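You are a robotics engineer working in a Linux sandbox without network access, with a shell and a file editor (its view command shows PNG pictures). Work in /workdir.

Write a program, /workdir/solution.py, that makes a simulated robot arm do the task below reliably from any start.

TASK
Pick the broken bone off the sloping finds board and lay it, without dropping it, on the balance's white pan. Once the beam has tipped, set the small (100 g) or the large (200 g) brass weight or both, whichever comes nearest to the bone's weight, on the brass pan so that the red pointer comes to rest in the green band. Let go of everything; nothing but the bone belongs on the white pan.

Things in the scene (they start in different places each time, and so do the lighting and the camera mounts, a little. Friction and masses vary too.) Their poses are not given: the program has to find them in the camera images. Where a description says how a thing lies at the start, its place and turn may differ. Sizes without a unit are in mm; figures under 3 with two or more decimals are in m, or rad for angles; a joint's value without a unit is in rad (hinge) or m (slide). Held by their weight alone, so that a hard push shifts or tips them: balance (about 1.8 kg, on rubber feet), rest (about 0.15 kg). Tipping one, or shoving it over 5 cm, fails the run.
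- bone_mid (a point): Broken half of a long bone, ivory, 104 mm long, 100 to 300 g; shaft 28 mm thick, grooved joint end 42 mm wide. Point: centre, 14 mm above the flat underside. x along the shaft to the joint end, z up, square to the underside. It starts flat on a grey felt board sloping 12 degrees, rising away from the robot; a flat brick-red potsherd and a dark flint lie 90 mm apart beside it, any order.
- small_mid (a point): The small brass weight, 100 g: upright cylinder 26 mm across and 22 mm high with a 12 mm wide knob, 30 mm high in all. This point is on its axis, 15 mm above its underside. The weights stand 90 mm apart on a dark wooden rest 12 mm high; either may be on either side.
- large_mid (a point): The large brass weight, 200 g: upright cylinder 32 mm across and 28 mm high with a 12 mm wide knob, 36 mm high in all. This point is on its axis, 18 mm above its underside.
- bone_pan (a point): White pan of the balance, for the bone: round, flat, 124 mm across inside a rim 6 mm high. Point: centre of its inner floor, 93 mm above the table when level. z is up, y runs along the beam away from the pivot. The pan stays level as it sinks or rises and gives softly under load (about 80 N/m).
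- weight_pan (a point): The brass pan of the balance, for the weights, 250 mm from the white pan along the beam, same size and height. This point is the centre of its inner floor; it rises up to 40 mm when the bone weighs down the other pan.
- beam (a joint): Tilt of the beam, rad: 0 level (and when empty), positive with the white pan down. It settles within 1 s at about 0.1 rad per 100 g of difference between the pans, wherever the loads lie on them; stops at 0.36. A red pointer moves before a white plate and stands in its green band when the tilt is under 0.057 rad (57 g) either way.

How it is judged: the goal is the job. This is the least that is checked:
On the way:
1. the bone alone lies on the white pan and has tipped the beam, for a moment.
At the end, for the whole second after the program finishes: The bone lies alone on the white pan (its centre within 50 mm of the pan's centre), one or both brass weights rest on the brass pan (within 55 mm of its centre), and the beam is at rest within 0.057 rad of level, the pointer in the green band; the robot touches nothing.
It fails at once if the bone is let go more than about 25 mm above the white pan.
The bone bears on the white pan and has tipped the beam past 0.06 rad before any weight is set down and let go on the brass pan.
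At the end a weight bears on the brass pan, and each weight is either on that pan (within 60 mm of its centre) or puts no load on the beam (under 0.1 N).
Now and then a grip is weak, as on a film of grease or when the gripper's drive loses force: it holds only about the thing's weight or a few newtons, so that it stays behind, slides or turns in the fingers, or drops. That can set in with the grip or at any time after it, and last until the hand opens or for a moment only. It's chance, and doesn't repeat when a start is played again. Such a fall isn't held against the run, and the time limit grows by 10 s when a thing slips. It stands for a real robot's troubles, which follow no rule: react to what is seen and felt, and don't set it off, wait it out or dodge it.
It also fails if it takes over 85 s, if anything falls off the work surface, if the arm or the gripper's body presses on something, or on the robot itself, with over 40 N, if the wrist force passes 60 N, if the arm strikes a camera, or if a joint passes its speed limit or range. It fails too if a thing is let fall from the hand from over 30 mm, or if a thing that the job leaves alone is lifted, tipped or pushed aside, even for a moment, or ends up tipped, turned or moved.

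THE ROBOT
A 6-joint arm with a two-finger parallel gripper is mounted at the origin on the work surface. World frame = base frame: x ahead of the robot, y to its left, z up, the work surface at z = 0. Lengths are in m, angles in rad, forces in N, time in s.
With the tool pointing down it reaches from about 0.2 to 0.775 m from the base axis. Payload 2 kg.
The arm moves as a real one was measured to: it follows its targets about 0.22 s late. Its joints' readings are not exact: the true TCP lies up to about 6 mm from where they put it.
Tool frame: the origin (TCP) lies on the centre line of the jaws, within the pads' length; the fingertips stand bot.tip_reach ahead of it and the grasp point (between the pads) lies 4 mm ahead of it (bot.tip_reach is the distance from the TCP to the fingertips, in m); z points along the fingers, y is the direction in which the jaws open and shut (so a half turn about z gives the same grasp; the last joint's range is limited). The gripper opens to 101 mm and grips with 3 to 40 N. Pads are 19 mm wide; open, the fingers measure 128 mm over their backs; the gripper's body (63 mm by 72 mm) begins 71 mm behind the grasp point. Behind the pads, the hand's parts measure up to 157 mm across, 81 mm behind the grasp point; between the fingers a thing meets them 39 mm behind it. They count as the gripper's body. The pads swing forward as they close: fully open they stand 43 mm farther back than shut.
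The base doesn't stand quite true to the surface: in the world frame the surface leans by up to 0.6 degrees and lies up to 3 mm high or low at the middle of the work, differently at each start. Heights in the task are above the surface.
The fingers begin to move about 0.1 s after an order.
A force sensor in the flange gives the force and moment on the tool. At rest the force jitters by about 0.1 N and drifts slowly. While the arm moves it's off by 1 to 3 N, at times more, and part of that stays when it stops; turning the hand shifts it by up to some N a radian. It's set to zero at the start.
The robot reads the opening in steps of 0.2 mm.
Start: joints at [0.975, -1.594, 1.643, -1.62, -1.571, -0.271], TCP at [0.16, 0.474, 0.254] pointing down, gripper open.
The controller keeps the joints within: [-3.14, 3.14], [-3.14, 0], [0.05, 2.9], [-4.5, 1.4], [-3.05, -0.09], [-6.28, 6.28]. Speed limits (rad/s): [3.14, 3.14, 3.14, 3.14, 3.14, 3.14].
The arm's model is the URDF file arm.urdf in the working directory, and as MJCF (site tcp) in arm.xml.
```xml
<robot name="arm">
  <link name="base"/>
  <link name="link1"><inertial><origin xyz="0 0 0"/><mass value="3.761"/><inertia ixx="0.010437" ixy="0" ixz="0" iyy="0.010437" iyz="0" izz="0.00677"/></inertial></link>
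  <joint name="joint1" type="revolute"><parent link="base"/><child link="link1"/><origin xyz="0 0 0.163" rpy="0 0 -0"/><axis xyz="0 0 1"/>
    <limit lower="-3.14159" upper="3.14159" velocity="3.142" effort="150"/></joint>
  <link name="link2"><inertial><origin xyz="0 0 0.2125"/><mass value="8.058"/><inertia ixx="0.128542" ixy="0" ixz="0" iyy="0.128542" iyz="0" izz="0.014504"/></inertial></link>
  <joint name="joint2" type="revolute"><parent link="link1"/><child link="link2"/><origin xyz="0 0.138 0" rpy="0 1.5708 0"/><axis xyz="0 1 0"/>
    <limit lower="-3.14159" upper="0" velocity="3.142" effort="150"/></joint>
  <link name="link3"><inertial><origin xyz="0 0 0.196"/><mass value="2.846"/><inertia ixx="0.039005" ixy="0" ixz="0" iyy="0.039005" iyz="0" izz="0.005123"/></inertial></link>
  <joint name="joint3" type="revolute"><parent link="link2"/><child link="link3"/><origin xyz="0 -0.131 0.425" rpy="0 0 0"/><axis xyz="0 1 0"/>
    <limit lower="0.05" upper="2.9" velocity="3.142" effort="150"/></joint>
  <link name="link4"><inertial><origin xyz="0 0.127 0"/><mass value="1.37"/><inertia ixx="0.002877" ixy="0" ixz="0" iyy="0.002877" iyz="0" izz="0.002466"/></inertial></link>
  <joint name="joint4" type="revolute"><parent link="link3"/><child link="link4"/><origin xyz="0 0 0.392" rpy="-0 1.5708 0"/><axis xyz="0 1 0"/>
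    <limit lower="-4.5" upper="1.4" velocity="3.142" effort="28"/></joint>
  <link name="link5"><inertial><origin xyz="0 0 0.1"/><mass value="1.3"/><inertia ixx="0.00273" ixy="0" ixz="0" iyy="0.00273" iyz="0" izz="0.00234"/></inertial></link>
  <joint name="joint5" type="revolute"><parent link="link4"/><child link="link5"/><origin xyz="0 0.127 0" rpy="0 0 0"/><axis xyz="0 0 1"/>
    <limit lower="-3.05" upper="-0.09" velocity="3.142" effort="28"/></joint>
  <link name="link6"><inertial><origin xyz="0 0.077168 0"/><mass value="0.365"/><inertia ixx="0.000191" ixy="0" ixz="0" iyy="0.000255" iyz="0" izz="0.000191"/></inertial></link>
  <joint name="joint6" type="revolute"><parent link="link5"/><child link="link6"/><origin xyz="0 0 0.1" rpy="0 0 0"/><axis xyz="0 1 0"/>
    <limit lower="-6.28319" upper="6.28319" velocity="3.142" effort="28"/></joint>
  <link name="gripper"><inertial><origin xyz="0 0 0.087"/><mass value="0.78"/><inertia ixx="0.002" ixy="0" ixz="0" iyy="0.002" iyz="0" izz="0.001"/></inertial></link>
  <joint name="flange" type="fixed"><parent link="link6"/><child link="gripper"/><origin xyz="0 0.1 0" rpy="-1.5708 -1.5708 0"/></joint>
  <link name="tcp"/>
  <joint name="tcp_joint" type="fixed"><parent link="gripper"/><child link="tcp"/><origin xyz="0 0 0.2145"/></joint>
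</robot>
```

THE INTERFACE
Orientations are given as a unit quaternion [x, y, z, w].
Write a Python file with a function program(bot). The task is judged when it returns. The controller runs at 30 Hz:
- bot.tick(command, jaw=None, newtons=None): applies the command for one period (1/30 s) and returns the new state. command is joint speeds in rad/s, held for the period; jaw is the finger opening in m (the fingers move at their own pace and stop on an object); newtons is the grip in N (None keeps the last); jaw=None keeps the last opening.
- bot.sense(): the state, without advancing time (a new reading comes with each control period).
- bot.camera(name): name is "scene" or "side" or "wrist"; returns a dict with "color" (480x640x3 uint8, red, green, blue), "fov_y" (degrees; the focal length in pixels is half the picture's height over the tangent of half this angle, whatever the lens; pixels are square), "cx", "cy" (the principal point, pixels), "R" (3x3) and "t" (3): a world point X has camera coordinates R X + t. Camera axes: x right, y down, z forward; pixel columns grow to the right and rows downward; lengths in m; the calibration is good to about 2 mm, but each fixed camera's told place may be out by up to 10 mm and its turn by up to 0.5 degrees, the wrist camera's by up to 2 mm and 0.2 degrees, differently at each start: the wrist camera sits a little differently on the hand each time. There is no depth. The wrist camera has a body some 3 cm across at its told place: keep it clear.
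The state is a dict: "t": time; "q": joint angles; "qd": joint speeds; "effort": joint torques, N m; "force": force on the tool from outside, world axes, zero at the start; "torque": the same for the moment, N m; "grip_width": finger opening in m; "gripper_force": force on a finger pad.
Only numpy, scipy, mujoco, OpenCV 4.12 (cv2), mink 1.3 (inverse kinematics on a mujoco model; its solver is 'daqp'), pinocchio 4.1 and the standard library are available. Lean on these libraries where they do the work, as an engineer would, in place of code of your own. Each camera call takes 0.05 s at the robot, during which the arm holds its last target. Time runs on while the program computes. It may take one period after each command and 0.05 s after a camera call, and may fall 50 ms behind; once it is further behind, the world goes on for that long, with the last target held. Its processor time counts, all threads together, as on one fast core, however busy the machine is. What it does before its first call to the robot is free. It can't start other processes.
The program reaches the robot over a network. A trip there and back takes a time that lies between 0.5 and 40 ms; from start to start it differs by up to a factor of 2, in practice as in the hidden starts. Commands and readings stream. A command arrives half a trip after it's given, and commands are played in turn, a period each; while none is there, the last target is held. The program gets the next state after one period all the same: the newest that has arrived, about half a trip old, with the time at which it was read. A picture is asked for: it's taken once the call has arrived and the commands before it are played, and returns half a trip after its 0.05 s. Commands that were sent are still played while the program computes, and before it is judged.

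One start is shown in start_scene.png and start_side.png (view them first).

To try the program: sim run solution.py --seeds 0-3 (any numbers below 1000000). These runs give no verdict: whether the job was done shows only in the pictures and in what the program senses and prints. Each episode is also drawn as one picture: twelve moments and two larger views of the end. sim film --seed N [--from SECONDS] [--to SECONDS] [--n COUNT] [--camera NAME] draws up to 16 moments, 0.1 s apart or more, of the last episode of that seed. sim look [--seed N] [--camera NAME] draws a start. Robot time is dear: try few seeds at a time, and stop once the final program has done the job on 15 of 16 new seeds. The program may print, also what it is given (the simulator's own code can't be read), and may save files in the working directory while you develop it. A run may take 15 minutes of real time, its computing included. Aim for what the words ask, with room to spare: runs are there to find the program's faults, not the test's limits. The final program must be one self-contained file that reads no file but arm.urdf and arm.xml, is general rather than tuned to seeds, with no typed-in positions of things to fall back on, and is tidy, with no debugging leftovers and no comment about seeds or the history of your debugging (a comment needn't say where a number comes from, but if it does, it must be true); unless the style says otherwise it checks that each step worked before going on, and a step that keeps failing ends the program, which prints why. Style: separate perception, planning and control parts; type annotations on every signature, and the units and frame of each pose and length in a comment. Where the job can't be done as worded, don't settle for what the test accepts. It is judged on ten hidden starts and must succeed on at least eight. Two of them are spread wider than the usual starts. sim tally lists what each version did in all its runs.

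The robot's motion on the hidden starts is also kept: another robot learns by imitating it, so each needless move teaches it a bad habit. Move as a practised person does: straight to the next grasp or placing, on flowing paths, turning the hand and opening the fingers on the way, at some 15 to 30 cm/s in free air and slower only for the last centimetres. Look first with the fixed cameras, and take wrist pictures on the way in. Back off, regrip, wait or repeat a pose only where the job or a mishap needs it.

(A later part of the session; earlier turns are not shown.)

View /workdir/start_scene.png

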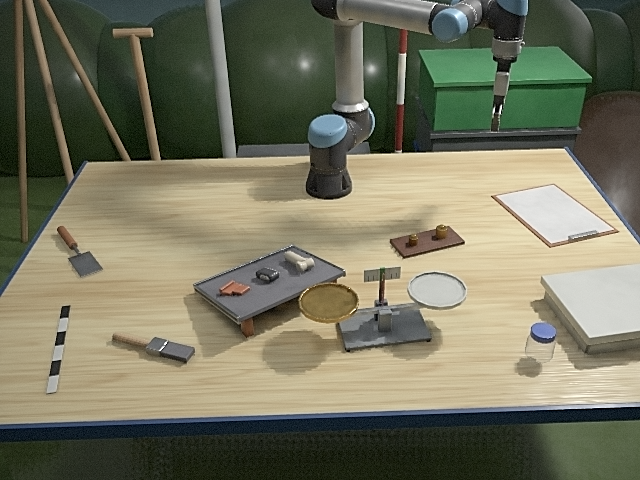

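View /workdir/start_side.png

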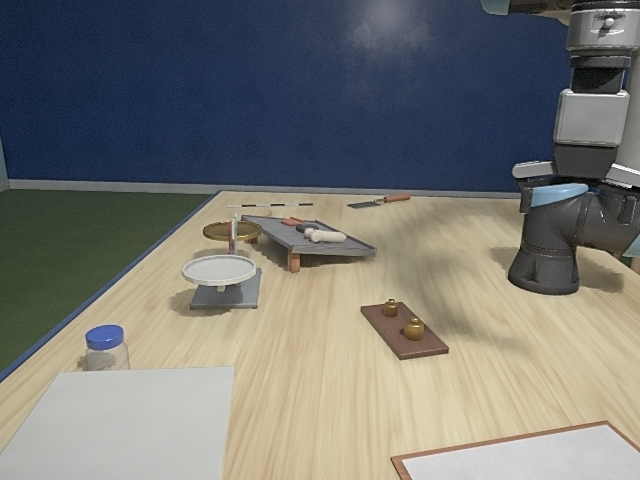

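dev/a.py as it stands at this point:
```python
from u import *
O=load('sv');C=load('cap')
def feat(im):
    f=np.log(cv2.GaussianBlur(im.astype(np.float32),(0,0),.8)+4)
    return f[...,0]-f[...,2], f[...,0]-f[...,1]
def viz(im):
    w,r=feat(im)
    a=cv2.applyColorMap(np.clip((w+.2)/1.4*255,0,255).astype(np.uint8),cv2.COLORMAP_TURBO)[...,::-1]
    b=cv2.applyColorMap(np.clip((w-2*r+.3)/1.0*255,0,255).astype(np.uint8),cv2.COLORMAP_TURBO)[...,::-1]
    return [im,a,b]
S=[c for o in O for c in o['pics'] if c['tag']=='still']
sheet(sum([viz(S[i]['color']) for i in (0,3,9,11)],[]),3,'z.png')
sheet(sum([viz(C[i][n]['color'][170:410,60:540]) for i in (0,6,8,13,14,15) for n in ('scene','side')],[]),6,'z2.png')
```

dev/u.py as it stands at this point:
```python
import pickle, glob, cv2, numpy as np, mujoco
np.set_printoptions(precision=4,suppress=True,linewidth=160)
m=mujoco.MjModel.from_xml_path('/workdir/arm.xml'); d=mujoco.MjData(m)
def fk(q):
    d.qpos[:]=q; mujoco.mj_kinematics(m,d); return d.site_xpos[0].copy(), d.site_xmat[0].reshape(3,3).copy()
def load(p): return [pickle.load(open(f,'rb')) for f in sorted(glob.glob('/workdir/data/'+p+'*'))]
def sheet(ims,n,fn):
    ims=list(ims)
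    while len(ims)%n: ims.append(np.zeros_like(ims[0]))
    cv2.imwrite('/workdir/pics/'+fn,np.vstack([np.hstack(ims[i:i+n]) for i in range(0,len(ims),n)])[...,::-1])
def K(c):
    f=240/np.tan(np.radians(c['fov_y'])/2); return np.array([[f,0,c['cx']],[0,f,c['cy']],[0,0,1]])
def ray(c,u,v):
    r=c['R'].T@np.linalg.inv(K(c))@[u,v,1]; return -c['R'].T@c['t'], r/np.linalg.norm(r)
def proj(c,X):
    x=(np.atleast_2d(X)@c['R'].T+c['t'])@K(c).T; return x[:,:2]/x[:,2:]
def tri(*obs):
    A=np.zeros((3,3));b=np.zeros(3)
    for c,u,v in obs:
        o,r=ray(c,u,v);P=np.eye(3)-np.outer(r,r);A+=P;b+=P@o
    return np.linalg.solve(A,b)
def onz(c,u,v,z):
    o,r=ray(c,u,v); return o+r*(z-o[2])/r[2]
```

```bash
cd /workdir; cat > solution.py <<'E'
"""Lays the bone on the balance's white pan and balances it with the brass weights.

Lengths are in m, angles in rad, masses in kg, forces in N and times in s.

A pose is [x, y, z, yaw, lean_x, lean_y] in the world frame unless another frame is named: a turn
by yaw about z, followed by a lean about the level rotation vector (lean_x, lean_y).
The hand frame has its origin at the TCP, z from the fingertips to the wrist, y along the jaws'
travel and x towards the wrist camera.
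The balance frame has its origin midway between the level pans' floors, z up and y towards the
white pan.
"""
from __future__ import annotations

from collections import deque
from collections.abc import Callable, Sequence
from dataclasses import dataclass, field, replace
from typing import Any

import cv2
import mink
import mujoco
import numpy as np
from scipy.spatial.transform import Rotation

Array = np.ndarray
Solid = list[Array]  # convex parts, each given by its vertices (n, 3), m


class Failure(Exception):
    """The job cannot go on."""


class Mishap(Exception):
    """A step went wrong and can be tried again."""


# ==================================================================================================
# Geometry
# ==================================================================================================

def pose_at(position: Sequence[float], yaw: float = 0.0) -> Array:
    """Level pose at a position (m) with a yaw (rad)."""
    return np.array([*position[:3], yaw, 0.0, 0.0])


def rotation(pose: Array) -> Array:
    """Rotation matrix of a pose."""
    c, s = np.cos(pose[3]), np.sin(pose[3])
    lean = cv2.Rodrigues(np.array([pose[4], pose[5], 0.0]))[0]
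    return lean @ np.array([[c, -s, 0.0], [s, c, 0.0], [0.0, 0.0, 1.0]])


def matrix(pose: Array) -> Array:
    """Homogeneous transform (m) of a pose."""
    return transform(rotation(pose), pose[:3])


def transform(turn: Array, shift: Array) -> Array:
    """Homogeneous transform from a rotation matrix and a shift (m)."""
    return np.vstack([np.c_[turn, shift], [0.0, 0.0, 0.0, 1.0]])


def pose_of(frame: Array) -> Array:
    """Pose of a homogeneous transform (m)."""
    up = frame[:3, 2]
    lean = np.array([-up[1], up[0], 0.0]) / np.sinc(np.arccos(np.clip(up[2], -1.0, 1.0)) / np.pi)
    level = Rotation.from_rotvec(-lean).as_matrix() @ frame[:3, :3]
    return np.r_[frame[:3, 3], np.arctan2(level[1, 0], level[0, 0]), lean[:2]]


def moved(pose: Array, offset: Sequence[float]) -> Array:
    """A pose shifted by an offset (m) along its own axes."""
    return np.r_[pose[:3] + rotation(pose) @ offset, pose[3:]]


def raised(pose: Array, height: float) -> Array:
    """A pose moved straight up or down to a height (m, world)."""
    return np.r_[pose[:2], height, pose[3:]]


def local(pose: Array, points: Array) -> Array:
    """World points (m) in the frame of a pose."""
    return (points - pose[:3]) @ rotation(pose)


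def placed(solid: Solid, pose: Array) -> Solid:
    """A solid given in its own frame (m), put at a pose."""
    turn = rotation(pose)
    return [part @ turn.T + pose[:3] for part in solid]


def wrapped(angle: float) -> float:
    """An angle (rad) brought between -pi and pi."""
    return (angle + np.pi) % (2 * np.pi) - np.pi


def lathe(axis: int, profile: Sequence[tuple[float, float]], sides: int = 24) -> Array:
    """Vertices of a body of revolution about an axis, from (station, radius) pairs in m."""
    angle = np.linspace(0.0, 2 * np.pi, sides, endpoint=False)
    rings = [np.c_[np.full(sides, at), r * np.cos(angle), r * np.sin(angle)] for at, r in profile]
    return np.roll(np.vstack(rings), axis, axis=1)


def lattice(x: Sequence[float], y: Sequence[float], z: Sequence[float]) -> Array:
    """All points (n, 3) with the given coordinates (m); pairs of them give a box's corners."""
    return np.stack(np.meshgrid(x, y, z, indexing="ij"), axis=-1).reshape(-1, 3)


def disc(radius: float, step: float) -> Array:
    """Level points (n, 3), m, that fill a disc about the origin."""
    line = np.arange(-round(radius / step), round(radius / step) + 1) * step
    points = lattice(line, line, [0.0])
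    return points[np.linalg.norm(points, axis=1) <= radius + 1e-9]


# ==================================================================================================
# Shapes and sizes (m, each in the frame of its own thing)
# ==================================================================================================

REACH = 0.80  # things are sought in front of the robot up to this far from its base

BONE_SOLID = [
    lathe(0, [(-0.052, 0.0116), (-0.0436, 0.0137), (0.028, 0.0137)]),
    lathe(1, [(0.0, 0.0108), (0.016, 0.0142), (0.020, 0.012)]) + [0.0363, 0.0, 0.0007],
    lathe(1, [(0.0, 0.0108), (-0.016, 0.0142), (-0.020, 0.012)]) + [0.0363, 0.0, 0.0007],
]
BONE_MASSES = (0.1, 0.3)  # kg, least and most

BOARD_SLOPE = np.radians(12.0)
BOARD_HEIGHT = 0.050  # of the felt's centre above the table
BOARD_HALF = (0.120, 0.149)  # up and across the slope
BOARD_SOLID = [lattice((-BOARD_HALF[0], BOARD_HALF[0]), (-BOARD_HALF[1], BOARD_HALF[1]), (-0.010, 0.005))]

REST_HEIGHT = 0.012
REST_HALF = (0.045, 0.095)
REST_SOLID = [lattice((-REST_HALF[0], REST_HALF[0]), (-REST_HALF[1], REST_HALF[1]), (-REST_HEIGHT, 0.0))]
WEIGHT_SPACING = 0.090
KNOB_RADIUS, KNOB_HEIGHT = 0.006, 0.008

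WHITE, BRASS = 1, -1  # the pans, as sides of the balance frame's y axis
BEAM_ARM = 0.125
BEAM_STOP = 0.36  # rad
BEAM_GAIN = 1.0  # rad per kg
GREEN_BAND = 0.057  # rad
PAN_HEIGHT, PAN_RIM, PAN_RADIUS = 0.093, 0.006, 0.0665
PAN_SOLID = [lathe(2, [(-0.004, PAN_RADIUS), (PAN_RIM, PAN_RADIUS)], 32)]

JAW_OPENINGS = (0.0, 0.015, 0.030, 0.045, 0.060, 0.080, 0.101)
PAD_SETBACKS = (0.0, 0.0012, 0.0034, 0.0068, 0.011, 0.021, 0.043)  # behind their place when shut
PAD_HALF_WIDTH = 0.0095


def weight_solid(radius: float, height: float, axis: int) -> Solid:
    """A weight with a body of this radius and height (m), along an axis through its middle."""
    half = (height + KNOB_HEIGHT) / 2
    return [lathe(axis, [(-half, radius), (height - half, radius)]),
            lathe(axis, [(height - half, KNOB_RADIUS), (half, KNOB_RADIUS)], 12)]


def fingertip(tip_reach: float, opening: float) -> float:
    """How far the fingertips stand ahead of the TCP (m) at a jaw opening (m)."""
    return tip_reach - float(np.interp(opening, JAW_OPENINGS, PAD_SETBACKS))


def hand_solid(tip_reach: float, opening: float) -> Solid:
    """Body, fingers and their links (m, hand frame) at a jaw opening (m)."""
    tip, half = -fingertip(tip_reach, opening), opening / 2
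    parts = [lattice((-0.034, 0.034), (-0.036, 0.036), (0.067, 0.140))]
    for side in (1, -1):
        parts.append(lattice((-0.010, 0.010), (side * half, side * (half + 0.014)), (tip, tip + 0.036)))
        parts.append(np.vstack([
            lattice((-0.015, 0.015), (side * half, side * (half + 0.030)), (tip + 0.036, tip + 0.055)),
            lattice((-0.015, 0.015), (side * 0.004, side * 0.034), (0.090,))]))
    return parts


def board_pose(place: Array) -> Array:
    """Pose of the felt's centre, x up the slope, from [x, y, z, yaw] (m, rad, world)."""
    return np.r_[place[:4], BOARD_SLOPE * np.sin(place[3]), -BOARD_SLOPE * np.cos(place[3])]


def pan_pose(balance: Array, side: int, tilt: float) -> Array:
    """Pose of a pan's floor for a pose of the balance and a tilt of its beam (rad)."""
    return moved(balance, [0.0, side * BEAM_ARM * np.cos(tilt), -side * BEAM_ARM * np.sin(tilt)])


# ==================================================================================================
# Perception: pictures, materials and silhouettes
# ==================================================================================================

LOG_TABLE = np.log(np.arange(256, dtype=np.float32) + 6.0)
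EDGE_TRUST = 0.3  # of one edge point, 1 / pixel squared


class View:
    """A calibrated picture. Its channels are brightness (1 for the table), warmth log(red / blue)
    and yellowness log(green / blue); shadows hardly change the last two."""

    def __init__(self, shot: dict[str, Any]) -> None:
        rgb = shot["color"]
        self.turn, self.shift = np.asarray(shot["R"]), np.asarray(shot["t"])  # world to camera, m
        self.frame = np.linalg.inv(transform(self.turn, self.shift))  # camera to world, m
        self.focal = rgb.shape[0] / 2 / np.tan(np.radians(shot["fov_y"]) / 2)  # pixels
        self.centre = np.array([shot["cx"], shot["cy"]])  # pixels
        self.image = cv2.transform(cv2.LUT(rgb, LOG_TABLE), np.float32([[0, 0, 0], [1, 0, -1], [0, 1, -1]]))
        self.image[..., 0] = cv2.cvtColor(rgb, cv2.COLOR_RGB2GRAY)
        pixels = self.image[::8, ::8].reshape(-1, 3)
        wood = pixels[(pixels[:, 0] > 70) & (pixels[:, 1] > 0.22) & (pixels[:, 1] < 0.5)]
        self.table = np.median(wood if len(wood) else pixels, axis=0)
        self.image[..., 0] /= self.table[0]
        self.clear = np.ones(rgb.shape[:2], np.uint8)

    def project(self, points: Array) -> Array:
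        """Pixels (n, 2) of world points (n, 3), m."""
        seen = points @ self.turn.T + self.shift
        return self.focal * seen[:, :2] / np.maximum(seen[:, 2:], 0.02) + self.centre

    def hide(self, solid: Solid) -> None:
        """Leaves whatever a solid (m, world) covers out of all later matching."""
        for part in solid:
            cv2.fillConvexPoly(self.clear, cv2.convexHull(self.project(part).astype(np.int32)), 0)

    def sample(self, pixels: Array) -> tuple[Array, Array]:
        """Channels at pixels (rows, columns, 2), and whether each is in plain sight."""
        where = pixels.astype(np.float32)
        values = cv2.remap(self.image, where, None, cv2.INTER_LINEAR, borderMode=cv2.BORDER_REPLICATE)
        return values, cv2.remap(self.clear, where, None, cv2.INTER_NEAREST) > 0


Material = Callable[[Array, Array], Array]  # channels and the table's channels to a likeness, 0 to 1
Shape = Callable[[Array], Solid]  # parameters to a solid (m, world)
Target = tuple[View, Shape, Material]


def ramp(value: Array, zero: float, one: float) -> Array:
    """Goes from 0 to 1 as the value goes from zero to one."""
    return np.clip((value - np.float32(zero)) / np.float32(one - zero), 0.0, 1.0)


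def brass(c: Array, table: Array) -> Array:
    """Yellower than the table."""
    return ramp(0.3 * (c[..., 1] - table[1]) + 0.7 * (c[..., 2] - table[2]), 0.02, 0.20)


def enamel(c: Array, table: Array) -> Array:
    """Colourless and bright."""
    return ramp(c[..., 1], table[1] - 0.05, 0.08) * ramp(c[..., 0], 0.45, 0.9)


def felt(c: Array, table: Array) -> Array:
    """Colourless and darker than the table."""
    return ramp(c[..., 1], table[1] - 0.05, 0.03) * ramp(c[..., 0], 1.1, 0.9)


def ivory(c: Array, table: Array) -> Array:
    """Bright, warmer than grey and less warm than the table."""
    between = np.minimum(ramp(c[..., 1], 0.02, 0.12), ramp(c[..., 1], table[1] - 0.05, table[1] - 0.14))
    return between * ramp(c[..., 0], 0.35, 0.75)


def dark_wood(c: Array, table: Array) -> Array:
    """Darker and redder than the table, and no yellower."""
    redder = c[..., 1] - c[..., 2] - (table[1] - table[2])
    return ramp(redder, 0.03, 0.11) * ramp(c[..., 2] - table[2], 0.2, 0.08) * ramp(c[..., 0], 0.95, 0.75)


def silhouette(view: View, solid: Solid, count: int) -> tuple[Array, Array]:
    """Up to count points along the silhouette of a solid (m, world), as blends of its vertices,
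    and their outward normals in the picture."""
    hulls, vertices = [], 0
    for part in solid:
        pixels = view.project(part)
        order = cv2.convexHull(pixels.astype(np.float32), returnPoints=False).ravel()
        side = np.roll(pixels[order], -1, axis=0) - pixels[order]
        length = np.linalg.norm(side, axis=1) + 1e-9
        hulls.append((order + vertices, pixels[order], side, length, side[:, ::-1] * [1, -1] / length[:, None]))
        vertices += len(part)
    step = sum(hull[3].sum() for hull in hulls) / count
    blends, normals = [], []
    for index, (order, corner, side, length, normal) in enumerate(hulls):
        ends = np.cumsum(length)
        along = np.arange(step / 2, ends[-1], step)
        k = np.searchsorted(ends, along)
        share = 1 - (ends[k] - along) / length[k]
        pixels = corner[k] + share[:, None] * side[k]
        outer = np.ones(len(k), bool)
        for _, other_corner, _, _, other_normal in hulls[:index] + hulls[index + 1:]:
            outer &= (pixels @ other_normal.T - (other_corner * other_normal).sum(1)).max(1) > 0.5
        blend = np.zeros((len(k), vertices))
        blend[np.arange(len(k)), order[k]] = 1 - share
        blend[np.arange(len(k)), np.roll(order, -1)[k]] += share
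        blends.append(blend[outer])
        normals.append(normal[k][outer])
    return np.vstack(blends), np.vstack(normals)


def match(view: View, solid: Solid, material: Material, shifts: Array, margin: float) -> Array:
    """For each of the shifts (n, 3; m, world) of a solid (m, world), the share of its silhouette
    that has the material a margin (m) inside and not a margin outside."""
    blend, normal = silhouette(view, solid, 40)
    points, outward = blend @ np.vstack(solid), margin * normal @ view.turn[:2]
    probes = np.vstack([points - outward, points + outward]) @ view.turn.T + view.shift
    seen = np.float32(probes).T[:, None] + np.float32(shifts @ view.turn.T).T[:, :, None]
    scale = np.float32(view.focal) / np.maximum(seen[2], np.float32(0.02))
    values, clear = view.sample(cv2.merge([seen[k] * scale + np.float32(view.centre[k]) for k in (0, 1)]))
    inside, outside = np.hsplit(material(values, view.table), 2)
    clear = np.logical_and(*np.hsplit(clear, 2))
    return (inside * (1 - outside) * clear).sum(1) / np.maximum(clear.sum(1), 0.5 * len(points))


def search(view: View, solid: Solid, material: Material, poses: Sequence[Array], shifts: Array,
           margin: float) -> tuple[float, Array]:
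    """The best match, and its pose, among the poses moved by each of the shifts (m, world)."""
    scores = np.array([match(view, placed(solid, pose), material, shifts, margin) for pose in poses])
    i, j = np.unravel_index(scores.argmax(), scores.shape)
    return float(scores[i, j]), poses[i] + pose_at(shifts[j])


@dataclass
class Edges:
    """Where a shape's silhouette was found in one picture."""
    view: View
    shape: Shape
    blend: Array
    normal: Array
    pixels: Array
    tried: int

    def misfit(self, parameters: Array) -> Array:
        """Distances (pixels) from the edges to the shape's silhouette."""
        points = self.blend @ np.vstack(self.shape(parameters))
        return ((self.view.project(points) - self.pixels) * self.normal).sum(1)


def find_edges(target: Target, parameters: Array, reach: int) -> Edges:
    """Looks up to reach pixels across the expected silhouette for the end of the material. Colour
    is blurred in the pictures, so the sharpest step close to that end is taken."""
    view, shape, material = target
    solid = shape(parameters)
    blend, normal = silhouette(view, solid, 90)
    pixels = view.project(blend @ np.vstack(solid))
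    offsets = np.arange(-reach - 8, reach + 8.25, 0.5)
    values, clear = view.sample(pixels[:, None] + offsets[:, None] * normal[:, None])
    like = cv2.morphologyEx(np.float32(material(values, view.table)), cv2.MORPH_CLOSE, np.ones((1, 13)))
    like = cv2.blur(like, (5, 1))
    ending = np.maximum(like[:, 10:-22] - like[:, 22:-10], 0.0)
    score = ending * np.linalg.norm(values[:, 17:-15] - values[:, 15:-17], axis=2) ** 0.7
    rows, best = np.arange(len(pixels)), score[:, 1:-1].argmax(1) + 1
    before, peak, after = (score[rows, best + k] for k in (-1, 0, 1))
    at = offsets[16 + best] + 0.25 * (after - before) / np.maximum(2 * peak - before - after, 1e-6)
    clear = clear[:, 10:-10].all(1)
    good = clear & (ending[rows, best] > 0.25) & (peak >= np.maximum(before, after))
    return Edges(view, shape, blend[good], normal[good], (pixels + at[:, None] * normal)[good], int(clear.sum()))


def adjust(edges: Sequence[Edges], start: Array, prior: Array, spread: Array, slack: float) -> Array:
    """One robust Gauss-Newton step towards the edges, for parameters with a prior and its spread
    (0: fixed). Edges more than about slack pixels off count for little."""
    free = np.diag(spread)[spread > 0]
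    misfit, *nudged = (np.concatenate([e.misfit(at) for e in edges]) for at in [start, *(start + 0.01 * free)])
    slope = (np.array(nudged) - misfit).T / 0.01
    offset = (start - prior)[spread > 0] / spread[spread > 0]
    move = np.zeros(len(free))
    for _ in range(4):
        weighted = slope.T * (EDGE_TRUST / (1 + ((misfit + slope @ move) / slack) ** 2))
        move = -np.linalg.solve(weighted @ slope + np.eye(len(free)), weighted @ misfit + offset)
    return start + move @ free


@dataclass
class Fit:
    """Fitted parameters, the edges behind them and the share of the silhouette that agrees."""
    parameters: Array
    edges: list[Edges]
    agreement: float


def fit(targets: Sequence[Target], start: Array, spread: Sequence[float], earlier: Sequence[Edges] = (),
        reaches: Sequence[int] = (6, 3, 2), prior: Array | None = None) -> Fit:
    """Fits shapes to their edges in pictures, together with edges found in earlier pictures."""
    parameters, edges = start, []
    for reach in reaches:
        edges = [find_edges(target, parameters, reach) for target in targets]
        parameters = adjust([*edges, *earlier], parameters, start if prior is None else prior,
                            np.array(spread), 0.4 * reach)
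    agreeing = sum(int((np.abs(e.misfit(parameters)) < 1.5).sum()) for e in edges)
    return Fit(parameters, edges, agreeing / max(sum(e.tried for e in edges), 30))


def posed(solid: Solid) -> Shape:
    """The shape of a solid whose parameters are its pose."""
    return lambda pose: placed(solid, pose)


# ==================================================================================================
# Perception: the things on the table
# ==================================================================================================

FOUND = 0.4  # least match and agreement for a thing to count as seen
PAN_MATERIALS = {WHITE: enamel, BRASS: brass}


@dataclass(eq=False)
class Thing:
    """Something to pick up; the jaws close along its y axis."""
    name: str
    material: Material
    solid: Solid  # m, own frame
    width: float  # m, between the jaws
    seat: float  # m, from its origin down to what it rests on
    mass: float  # kg
    upright: bool = False  # whether it stands on a round base, so that its yaw is free
    grip_x: float = 0.0  # m, own frame: where it balances
    pose: Array = field(default_factory=lambda: np.zeros(6))


def make_bone() -> Thing:
    """The bone, with the middle of its possible masses."""
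    return Thing("bone", ivory, BONE_SOLID, 0.028, 0.014, float(np.mean(BONE_MASSES)), grip_x=0.0035)


def make_weight(name: str, mass: float, radius: float, height: float) -> Thing:
    """An upright weight from its mass (kg) and its body's radius and height (m)."""
    return Thing(name, brass, weight_solid(radius, height, 2), 2 * radius, (height + KNOB_HEIGHT) / 2, mass, True)


def within_reach(height: float, step: float) -> tuple[Array, Array]:
    """The middle (m, world) of the table in front of the robot at a height (m), and shifts (m) from
    there that cover what the arm can reach."""
    points = disc(REACH, step)
    points = points[(points[:, 0] > 0.15) & (np.linalg.norm(points, axis=1) > 0.22)]
    middle = points.mean(0)
    return middle + [0.0, 0.0, height], points - middle


def require(name: str, *scores: float) -> None:
    """Ends the job if something that has to be in sight is not."""
    if min(scores) < FOUND:
        raise Failure(f"cannot make out the {name}")


def pan_target(view: View, side: int) -> Target:
    """A pan as a shape whose parameters are the balance's pose followed by the beam's tilt."""
    return view, lambda p: placed(PAN_SOLID, pan_pose(p[:6], side, p[6])), PAN_MATERIALS[side]


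def find_balance(scene: View) -> Array:
    """Pose of the empty balance as the scene camera sees it."""
    middle, shifts = within_reach(PAN_HEIGHT, 0.01)
    first, brass_pan = search(scene, PAN_SOLID, brass, [pose_at(middle)], shifts, 0.01)
    yaws = np.linspace(-np.pi, np.pi, 160, endpoint=False)
    ring = 2 * BEAM_ARM * np.c_[-np.sin(yaws), np.cos(yaws), np.zeros(len(yaws))]
    second, white_pan = search(scene, PAN_SOLID, enamel, [brass_pan], ring, 0.01)
    beam = white_pan - brass_pan
    start = np.r_[pose_at(brass_pan + beam / 2, np.arctan2(-beam[0], beam[1])), 0.0]
    found = fit([pan_target(scene, side) for side in (WHITE, BRASS)], start, (0.02, 0.02, 0.005, 0.1, 0, 0, 0))
    require("balance", first, second, found.agreement)
    return found.parameters[:6]


def find_balance_again(side: View, balance: Array) -> Array:
    """Pose of the empty balance as the side camera sees it, from a rough pose."""
    pan = pan_pose(balance, WHITE, 0.0)
    score, seen = search(side, PAN_SOLID, enamel, [pan], disc(0.08, 0.005), 0.006)
    found = fit([pan_target(side, WHITE)], np.r_[balance + seen - pan, 0.0], (0.02, 0.02, 0, 0, 0, 0, 0))
    require("white pan from the side", score, found.agreement)
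    return found.parameters[:6]


def triangulate(views: Sequence[View], points: Sequence[Array]) -> Array:
    """The point (m, world) nearest to the views' lines of sight through points of a known height."""
    total, pull = np.diag([0.0, 0.0, 4.0]), np.array([0.0, 0.0, 4.0 * points[0][2]])
    for view, point in zip(views, points):
        ray = point - view.frame[:3, 3]
        across = (np.eye(3) - np.outer(ray, ray) / (ray @ ray)) / (ray @ ray)
        total, pull = total + across, pull + across @ point
    return np.linalg.solve(total, pull)


def find_board(scene: View) -> Array:
    """Pose of the finds board."""
    middle, shifts = within_reach(BOARD_HEIGHT, 0.025)
    poses = [board_pose(np.r_[middle, yaw]) for yaw in np.linspace(-1.6, 1.6, 17)]
    score, rough = search(scene, BOARD_SOLID, felt, poses, shifts, 0.02)
    found = fit([(scene, lambda p: placed(BOARD_SOLID, board_pose(p)), felt)], rough[:4], (0.03, 0.03, 0, 0.2),
                reaches=(12, 8, 4, 3, 2))
    require("finds board", score, found.agreement)
    return board_pose(found.parameters)


def find_rest(side: View) -> Array:
    """Pose of the top of the weights' rest, y along its length."""
    middle, shifts = within_reach(REST_HEIGHT, 0.016)
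    poses = [pose_at(middle, yaw) for yaw in np.linspace(-np.pi / 2, np.pi / 2, 10, endpoint=False)]
    _, rough = search(side, REST_SOLID, dark_wood, poses, shifts, 0.012)
    poses = [rough + pose_at((0, 0, 0), turn) for turn in np.linspace(-0.3, 0.3, 7)]
    score, rough = search(side, REST_SOLID, dark_wood, poses, disc(0.03, 0.005), 0.006)
    found = fit([(side, posed(REST_SOLID), dark_wood)], rough, (0.02, 0.02, 0, 0.2, 0, 0))
    require("weights' rest", score, found.agreement)
    return found.parameters


def find_weights(side: View, rest: Array, weights: Sequence[Thing]) -> None:
    """Sets the poses of the two weights, trying them either way round on the rest."""
    orders = []
    for sign in (1, -1):
        spots = [moved(rest, [0.0, way * WEIGHT_SPACING / 2, weight.seat]) for way, weight in zip((sign, -sign), weights)]
        orders.append([search(side, weight.solid, brass, [spot], disc(0.016, 0.002), 0.0025)
                       for weight, spot in zip(weights, spots)])
    best = max(orders, key=lambda order: sum(score for score, _ in order))
    require("weights", max(score for score, _ in best))
    for weight, (_, pose) in zip(weights, best):
        weight.pose = pose


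def find_bone(scene: View, board: Array, bone: Thing) -> None:
    """Sets the pose of the bone on the board."""
    spots = lattice(*(np.arange(0.02 - half, half - 0.02, 0.008) for half in BOARD_HALF), [0.0])
    poses = [moved(board, [0, 0, bone.seat]) + pose_at((0, 0, 0), yaw) for yaw in np.linspace(-np.pi, np.pi, 20, endpoint=False)]
    score, rough = search(scene, bone.solid, ivory, poses, spots @ rotation(board).T, 0.007)
    found = fit([(scene, posed(bone.solid), ivory)], rough, (0.01, 0.01, 0, 0.2, 0, 0))
    require("bone", score, found.agreement)
    bone.pose = found.parameters


class Eyes:
    """Takes the pictures and keeps what is known of the table. Poses end up in the world frame as
    the arm's joint readings give it, since the wrist camera's place comes from those readings."""

    def __init__(self, bot: Any, hand: Array) -> None:
        """Surveys the table; hand is the pose of the hand, which has to be at rest."""
        self.bot = bot
        scene, side, wrist = (View(bot.camera(name)) for name in ("scene", "side", "wrist"))
        self.mount = np.linalg.inv(wrist.frame) @ matrix(hand)  # hand frame to wrist camera, m
        by_scene = find_balance(scene)
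        by_side = find_balance_again(side, by_scene)
        self.zero = {"scene": by_scene, "side": by_side}  # the empty balance in each fixed camera
        pans = [pan_pose(seen, WHITE, 0.0)[:3] for seen in (by_scene, by_side)]
        self.balance = raised(by_scene + pose_at(triangulate((scene, side), pans) - pans[0]), PAN_HEIGHT)
        self.tilt = 0.0  # rad
        self.board, self.rest = find_board(scene), find_rest(side)
        self.bone = make_bone()
        self.weights = [make_weight("large weight", 0.2, 0.016, 0.028), make_weight("small weight", 0.1, 0.013, 0.022)]
        find_bone(scene, self.board, self.bone)
        find_weights(side, self.rest, self.weights)
        self.side_error: Array | None = None  # m, world: what the side camera's places lack

    def wrist(self, opening: float) -> tuple[View, Array]:
        """A wrist picture without the hand, whose jaws stand at opening (m), and the hand's pose in it."""
        view = View(self.bot.camera("wrist"))
        hand = pose_of(view.frame @ self.mount)
        view.hide(placed(hand_solid(self.bot.tip_reach, opening), hand))
        return view, hand

    def refine(self, view: View, thing: Thing, earlier: list[Edges]) -> bool:
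        """Corrects a thing's pose from a wrist picture and adds its edges to the earlier ones."""
        start = thing.pose
        if not earlier:
            turns = [0.0] if thing.upright else [-0.25, 0.0, 0.25]
            score, start = search(view, thing.solid, thing.material, [start + pose_at((0, 0, 0), t) for t in turns],
                                  disc(0.052, 0.004) @ rotation(start).T, 0.004)
            if score < FOUND:
                return False
        spread = (0.02, 0.02, 0, 0, 0, 0) if thing.upright else (0.02, 0.02, 0.004, 0.2, 0, 0)
        found = fit([(view, posed(thing.solid), thing.material)], start, spread, earlier)
        if found.agreement < FOUND:
            return False
        thing.pose = found.parameters
        earlier += found.edges
        return True

    def refine_pan(self, view: View, side: int, earlier: list[Edges]) -> bool:
        """Corrects the balance's place from a wrist picture of one pan, as refine does."""
        start = self.balance
        if not earlier:
            pan = pan_pose(start, side, self.tilt)
            score, seen = search(view, PAN_SOLID, PAN_MATERIALS[side], [pan], disc(0.04, 0.004), 0.005)
            if score < FOUND:
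                return False
            start = start + seen - pan
        found = fit([pan_target(view, side)], np.r_[start, self.tilt], (0.02, 0.02, 0.003, 0, 0, 0, 0), earlier)
        if found.agreement < FOUND:
            return False
        self.balance = found.parameters[:6]
        earlier += found.edges
        return True

    def align_side_camera(self) -> None:
        """Corrects the rest and the weights by the side camera's error at the white pan."""
        self.side_error = (self.balance - self.zero["side"])[:3]
        self.rest = self.rest + pose_at(self.side_error)
        for weight in self.weights:
            weight.pose = weight.pose + pose_at(self.side_error)

    def read_beam(self, camera: str) -> float | None:
        """The beam's tilt (rad) from how far the pans have moved in a fixed camera's picture."""
        view, zero = View(self.bot.camera(camera)), self.zero[camera]
        sides = (WHITE, BRASS) if camera == "scene" else (WHITE,)
        tilts = np.linspace(-BEAM_STOP, BEAM_STOP, 49)
        scores = sum(match(view, placed(PAN_SOLID, zero), PAN_MATERIALS[side],
                           np.array([(pan_pose(zero, side, tilt) - zero)[:3] for tilt in tilts]), 0.005) for side in sides)
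        found = fit([pan_target(view, side) for side in sides], np.r_[zero, tilts[scores.argmax()]],
                    (0, 0, 0, 0, 0, 0, 0.1), reaches=(3, 2, 2))
        return float(found.parameters[6]) if found.agreement >= FOUND else None


# ==================================================================================================
# Planning
# ==================================================================================================

TRAVEL, NEAR, GENTLE = 0.28, 0.16, 0.06  # m/s: in free air, towards a thing, for the last of the way
TIP_CLEARANCE = 0.006  # m between the fingertips and what a gripped thing rests on
JAW_MARGIN = 0.024  # m that the jaws open wider than a thing
HOVER = 0.075  # m above a grasp at which the hand turns in to it
CLEARANCE = 0.022  # m between a carried thing and the pans' rims
POINTER_ZONE = (np.array([-0.115, -0.085]), np.array([0.09, 0.085]))  # m, balance frame: no way for the TCP
DETOURS = ([], [(-0.15, -0.10)], [(-0.15, 0.10)], [(-0.15, -0.10), (-0.15, 0.10)], [(-0.15, 0.10), (-0.15, -0.10)])

Route = list[tuple[Array, float]]  # hand poses, each with the speed (m/s) to go there


def grasp_pose(thing: Thing, tip_reach: float, yaw: float) -> Array:
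    """Hand pose that grips a thing square to its underside, turned as near to yaw (rad) as it can."""
    height = TIP_CLEARANCE - thing.seat + fingertip(tip_reach, thing.width)
    pose = moved(thing.pose, [thing.grip_x, 0.0, height])
    pose[3] = yaw if thing.upright else yaw + wrapped(2 * (pose[3] - yaw)) / 2
    return pose


def transit(start: Array, goal: Array, balance: Array) -> Route:
    """Shortest way between two hand poses that keeps to the robot's side of the pointer's plate."""
    options = []
    for detour in DETOURS:
        points = np.array([local(balance, start[:3])[:2], *detour, local(balance, goal[:3])[:2]])
        path = np.linspace(points[:-1], points[1:], 30)
        blocked = ((path > POINTER_ZONE[0]) & (path < POINTER_ZONE[1])).all(axis=2)
        legs = np.linalg.norm(np.diff(points, axis=0), axis=1)
        options.append((float((blocked.mean(0) * legs).sum() * 100 + legs.sum()), detour, np.cumsum(legs)))
    _, detour, along = min(options, key=lambda option: option[0])
    route = []
    for corner, share in zip(detour, along / along[-1]):
        pose = start + share * (goal - start)
        pose[:2] = moved(balance, [*corner, 0.0])[:2]
        route.append((pose, TRAVEL))
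    return [*route, (goal, TRAVEL)]


def descent(goal: Array, gentle: float) -> Route:
    """Way down the hand's axis to a pose, slow for the last gentle metres."""
    return [(moved(goal, [0, 0, gentle]), NEAR), (goal, GENTLE)]


def best_weights(weights: Sequence[Thing], mass: float) -> list[Thing]:
    """The weight, or both, that comes nearest to a mass (kg)."""
    choices = [[weights[0]], [weights[1]], list(weights)]
    return min(choices, key=lambda choice: abs(sum(weight.mass for weight in choice) - mass))


# ==================================================================================================
# Control
# ==================================================================================================

PERIOD = 1 / 30  # s
TURN_RATE = 1.1  # rad/s of the hand
JOINT_RATE = 2.2  # rad/s
SMOOTHING = np.hanning(15)[1:-1] / np.hanning(15).sum()  # rounds a route's corners over 13 periods
TOOL_TO_HAND = np.diag([1.0, -1.0, -1.0, 1.0])
GRIP_FORCE = 30.0  # N


class Arm:
    """Follows routes. A lead pose runs along the route and the arm is sent to a moving average of
    it, so that a route can be changed on the way without a stop."""

    def __init__(self, bot: Any, model: mujoco.MjModel) -> None:
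        self.bot, self.state = bot, bot.sense()
        self.sent, self.sensed = (mink.Configuration(model, np.array(self.state["q"])) for _ in range(2))
        self.task = mink.FrameTask("tcp", "site", position_cost=1.0, orientation_cost=0.5)
        self.limits = [mink.ConfigurationLimit(model)]
        self.pose = self.measure()  # of the hand, from the joint readings
        self.trail = deque([self.pose] * len(SMOOTHING), maxlen=len(SMOOTHING))  # of lead poses
        self.lead = self.pose
        self.route: Route = []
        self.jaw: float | None = None  # m
        self.lift_forces: list[float] = []  # N, upward, one for each period

    def measure(self) -> Array:
        """Pose of the hand according to the newest joint readings."""
        self.sensed.update(np.array(self.state["q"]))
        return pose_of(self.sensed.get_transform_frame_to_world("tcp", "site").as_matrix() @ TOOL_TO_HAND)

    @property
    def opening(self) -> float:
        """Distance between the pads, m."""
        return float(self.state["grip_width"])

    @property
    def time(self) -> float:
        """Time of the newest reading, s."""
        return float(self.state["t"])

    def go(self, route: Route) -> None:
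        """Replaces the rest of the route."""
        self.route = list(route)

    def shift(self, change: Array) -> None:
        """Moves the lead and the rest of the route by a difference of poses."""
        self.lead = self.lead + change
        self.route = [(pose + change, speed) for pose, speed in self.route]

    def remaining(self) -> float:
        """Distance (m) from the hand to the end of its route."""
        end = self.route[-1][0] if self.route else self.lead
        return float(np.linalg.norm((end - self.pose)[:3]) + 0.1 * np.linalg.norm((end - self.pose)[3:]))

    def advance(self) -> None:
        """Moves the lead one period along the route."""
        left = PERIOD
        while self.route and left > 0:
            goal, speed = self.route[0]
            gap = goal - self.lead
            needed = max(np.linalg.norm(gap[:3]) / speed, np.linalg.norm(gap[3:]) / TURN_RATE)
            self.lead = self.lead + gap * left / needed if needed > left else self.route.pop(0)[0]
            left -= needed
        self.trail.append(self.lead)

    def step(self) -> None:
        """Runs one control period."""
        self.advance()
        self.task.set_target(mink.SE3.from_matrix(matrix(SMOOTHING @ np.array(self.trail)) @ TOOL_TO_HAND))
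        speeds = mink.solve_ik(self.sent, [self.task], PERIOD, "daqp", damping=1e-5, limits=self.limits)
        speeds = speeds / max(1.0, np.abs(speeds).max() / JOINT_RATE)
        self.sent.integrate_inplace(speeds, PERIOD)
        self.state = self.bot.tick(speeds, self.jaw, GRIP_FORCE)
        self.pose = self.measure()
        self.lift_forces.append(float(self.state["force"][2]))

    def run(self, until: Callable[[], bool], limit: float = 8.0) -> bool:
        """Runs until a condition holds or for limit seconds, and says whether it holds."""
        end = self.time + limit
        while not until() and self.time < end:
            self.step()
        return until()

    def arrive(self, within: float = 0.0015) -> None:
        """Runs until the hand is within a distance (m) of the route's end."""
        if not self.run(lambda: self.remaining() < within):
            raise Failure("the arm does not reach its goal")


# ==================================================================================================
# The job
# ==================================================================================================

class Job:
    def __init__(self, bot: Any, model: mujoco.MjModel) -> None:
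        self.tip_reach = float(bot.tip_reach)
        self.arm = Arm(bot, model)
        self.eyes = Eyes(bot, self.arm.pose)
        self.on_pan: list[Thing] = []

    def in_sight(self, pose: Array, aside: float, ahead: float = 0.10) -> bool:
        x, y, _ = local(self.arm.pose, pose[:3])
        return -0.045 < x < ahead and abs(y) < aside

    def grasp_for(self, thing: Thing) -> Array:
        yaw = self.eyes.balance[3] if thing.upright else np.arctan2(thing.pose[1], thing.pose[0])
        return grasp_pose(thing, self.tip_reach, yaw)

    def head_for(self, thing: Thing, first: Route = ()) -> None:
        arm = self.arm
        start = first[-1][0] if first else arm.lead
        arm.go([*first, *transit(start, moved(self.grasp_for(thing), [0, 0, HOVER]), self.eyes.balance)])

    def pick(self, thing: Thing) -> Array:
        arm, eyes, edges = self.arm, self.eyes, []
        arm.jaw = thing.width + JAW_MARGIN
        arm.run(lambda: self.in_sight(thing.pose, 0.15))
        if not eyes.refine(eyes.wrist(arm.opening)[0], thing, edges):
            arm.arrive(0.01)
            if not eyes.refine(eyes.wrist(arm.opening)[0], thing, edges):
                raise Failure("not seen")
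        grasp = self.grasp_for(thing)
        arm.go([(moved(grasp, [0, 0, HOVER]), TRAVEL), *descent(grasp, 0.012)])
        arm.arrive(0.07)
        if eyes.refine(eyes.wrist(arm.opening)[0], thing, edges):
            arm.shift(self.grasp_for(thing) - grasp)
        arm.arrive(0.004)
        self.unloaded = float(np.mean(arm.lift_forces[-30:]))
        arm.jaw = 0.0
        arm.run(lambda: arm.state["gripper_force"] > 0.6 * GRIP_FORCE, 1.0)
        if abs(arm.opening - thing.width) > 0.003:
            raise Failure("bad grip")
        return np.linalg.inv(matrix(thing.pose)) @ matrix(arm.lead)

    def place(self, thing: Thing, grip: Array, side: int, spot: float) -> None:
        arm, eyes, edges = self.arm, self.eyes, []

        def goal(tilt: float) -> Array:
            seat = matrix(moved(pan_pose(eyes.balance, side, tilt), [spot, 0, thing.seat]))
            return min((pose_of(seat @ matrix(pose_at((0, 0, 0), yaw - np.arctan2(grip[1, 0], grip[0, 0]) * thing.upright)) @ grip) for yaw in (0, np.pi)),
                       key=lambda pose: abs(pose[3] - eyes.balance[3]))

        def look() -> bool:
            view, hand = eyes.wrist(arm.opening)
            view.hide(placed([1.15 * part for part in thing.solid], pose_of(matrix(hand) @ np.linalg.inv(grip))))
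            return eyes.refine_pan(view, side, edges)

        def over() -> Array:
            return goal(eyes.tilt) + pose_at((0, 0, PAN_RIM + CLEARANCE))

        top = raised(arm.lead, over()[2])
        arm.go([(moved(arm.lead, [0, 0, 0.008]), GENTLE), (top, NEAR * 1.3), *transit(top, over(), eyes.balance)])
        arm.run(lambda: arm.pose[2] > top[2] - 0.03)
        mark = len(arm.lift_forces)
        arm.run(lambda: self.in_sight(pan_pose(eyes.balance, side, eyes.tilt), 0.08, 0.125))
        if not look():
            arm.arrive(0.01)
            if not look():
                raise Failure("pan not seen")
        if thing is eyes.bone:
            thing.mass = float(np.clip((self.unloaded - np.mean(arm.lift_forces[mark:])) / 9.81, *BONE_MASSES))
            print("felt", (self.unloaded - np.mean(arm.lift_forces[mark:])) / 9.81)
        arm.go([(over(), TRAVEL)])
        arm.arrive(0.045)
        look()
        tilt = eyes.tilt + side * thing.mass * BEAM_GAIN
        arm.go([(over(), NEAR), (goal(eyes.tilt) + pose_at((0, 0, 0.006)), NEAR), (goal(tilt), GENTLE)])
        arm.arrive(0.002)
        arm.jaw = thing.width + JAW_MARGIN
        arm.run(lambda: arm.opening > thing.width + 0.008, 1.0)
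        thing.pose = pose_of(matrix(arm.lead) @ np.linalg.inv(grip))
        eyes.tilt = tilt
        self.released = arm.time

    def run(self) -> None:
        arm, eyes = self.arm, self.eyes
        self.head_for(eyes.bone)
        self.place(eyes.bone, self.pick(eyes.bone), WHITE, 0.0)
        eyes.align_side_camera()
        while True:
            clear = [(moved(arm.lead, [0, 0, 0.065]), NEAR)]
            missing = [w for w in best_weights(eyes.weights, eyes.bone.mass) if w not in self.on_pan]
            if missing:
                self.head_for(missing[0], clear)
            else:
                arm.go(clear)
            arm.run(lambda: arm.time > self.released + 1.1)
            tilts = [eyes.read_beam(c) for c in ("scene", "side")]
            print("tilt", tilts, eyes.tilt)
            eyes.tilt = tilts[0]
            eyes.bone.mass = sum(w.mass for w in self.on_pan) + eyes.tilt / BEAM_GAIN
            wanted = best_weights(eyes.weights, eyes.bone.mass)
            now = [w for w in wanted if w not in self.on_pan]
            if not now:
                break
            if not missing or now[0] is not missing[0]:
                self.head_for(now[0])
            weight = now[0]
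            spot = 0.0 if len(wanted) == 1 else (0.02 if not self.on_pan else -0.024)
            self.place(weight, self.pick(weight), BRASS, spot)
            self.on_pan.append(weight)
        arm.arrive()
        print("tilt", [eyes.read_beam(c) for c in ("scene", "side")])


def program(bot: Any) -> None:
    cv2.setNumThreads(1)
    model = mujoco.MjModel.from_xml_path("arm.xml")
    try:
        Job(bot, model).run()
    except Failure as failure:
        print(f"Stopped: {failure}")
E
cat > dev/t4.py <<'E'
import sys; sys.path.insert(0,'/workdir')
from u import *
import solution as S, time
C=load('cap')
def draw(v,solid,im,s=1,col=(255,0,255)):
    b,_=S.silhouette(v,solid,100)
    for p in v.project(b@np.vstack(solid)): cv2.circle(im,tuple(((p+.5)*s-.5).round().astype(int)),1,col,-1)
class B:
    tip_reach=.019
    def __init__(s,c): s.c=c
    def camera(s,n): return s.c[n]
ims=[]
osr=S.search; L=[]
def sr(*a):
    r=osr(*a); L.append(r[0]); return r
S.search=sr
for c in C:
    p,R=fk(c['s']['q']); t=time.process_time(); L.clear()
    e=S.Eyes(B(c),S.pose_of(S.transform(R,p)@S.TOOL_TO_HAND)); t=time.process_time()-t
    print(round(t,2),np.round(L,2),np.array([e.read_beam(n) for n in ('scene','side')]),e.zero['scene'][2].round(3),S.local(e.balance,e.rest[:3])[:2],np.array([S.local(e.rest,w.pose[:3])[:2] for w in e.weights]).ravel())
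    v=S.View(c['side']); im=cv2.resize(c['side']['color'],None,fx=3,fy=3,interpolation=cv2.INTER_CUBIC)
    draw(v,S.placed(S.REST_SOLID,e.rest),im,3)
    for w,col in zip(e.weights,((0,255,0),(0,200,255))): draw(v,S.placed(w.solid,w.pose),im,3,col)
    ims.append(cv2.getRectSubPix(im,(320,320),tuple(v.project(e.rest[None,:3])[0]*3)))
sheet(ims,6,'z.png')
E
python dev/t4.py
```

View /workdir/pics/z.png

```text
Traceback (most recent call last):
  File "/workdir/dev/t4.py", line 19, in <module>
    e=S.Eyes(B(c),S.pose_of(S.transform(R,p)@S.TOOL_TO_HAND)); t=time.process_time()-t
  File "/workdir/solution.py", line 545, in __init__
    find_weights(side, self.rest, self.weights)
    ~~~~~~~~~~~~^^^^^^^^^^^^^^^^^^^^^^^^^^^^^^^
  File "/workdir/solution.py", line 511, in find_weights
    require("weights", max(score for score, _ in best))
    ~~~~~~~^^^^^^^^^^^^^^^^^^^^^^^^^^^^^^^^^^^^^^^^^^^^
  File "/workdir/solution.py", line 439, in require
    raise Failure(f"cannot make out the {name}")
solution.Failure: cannot make out the weights
```

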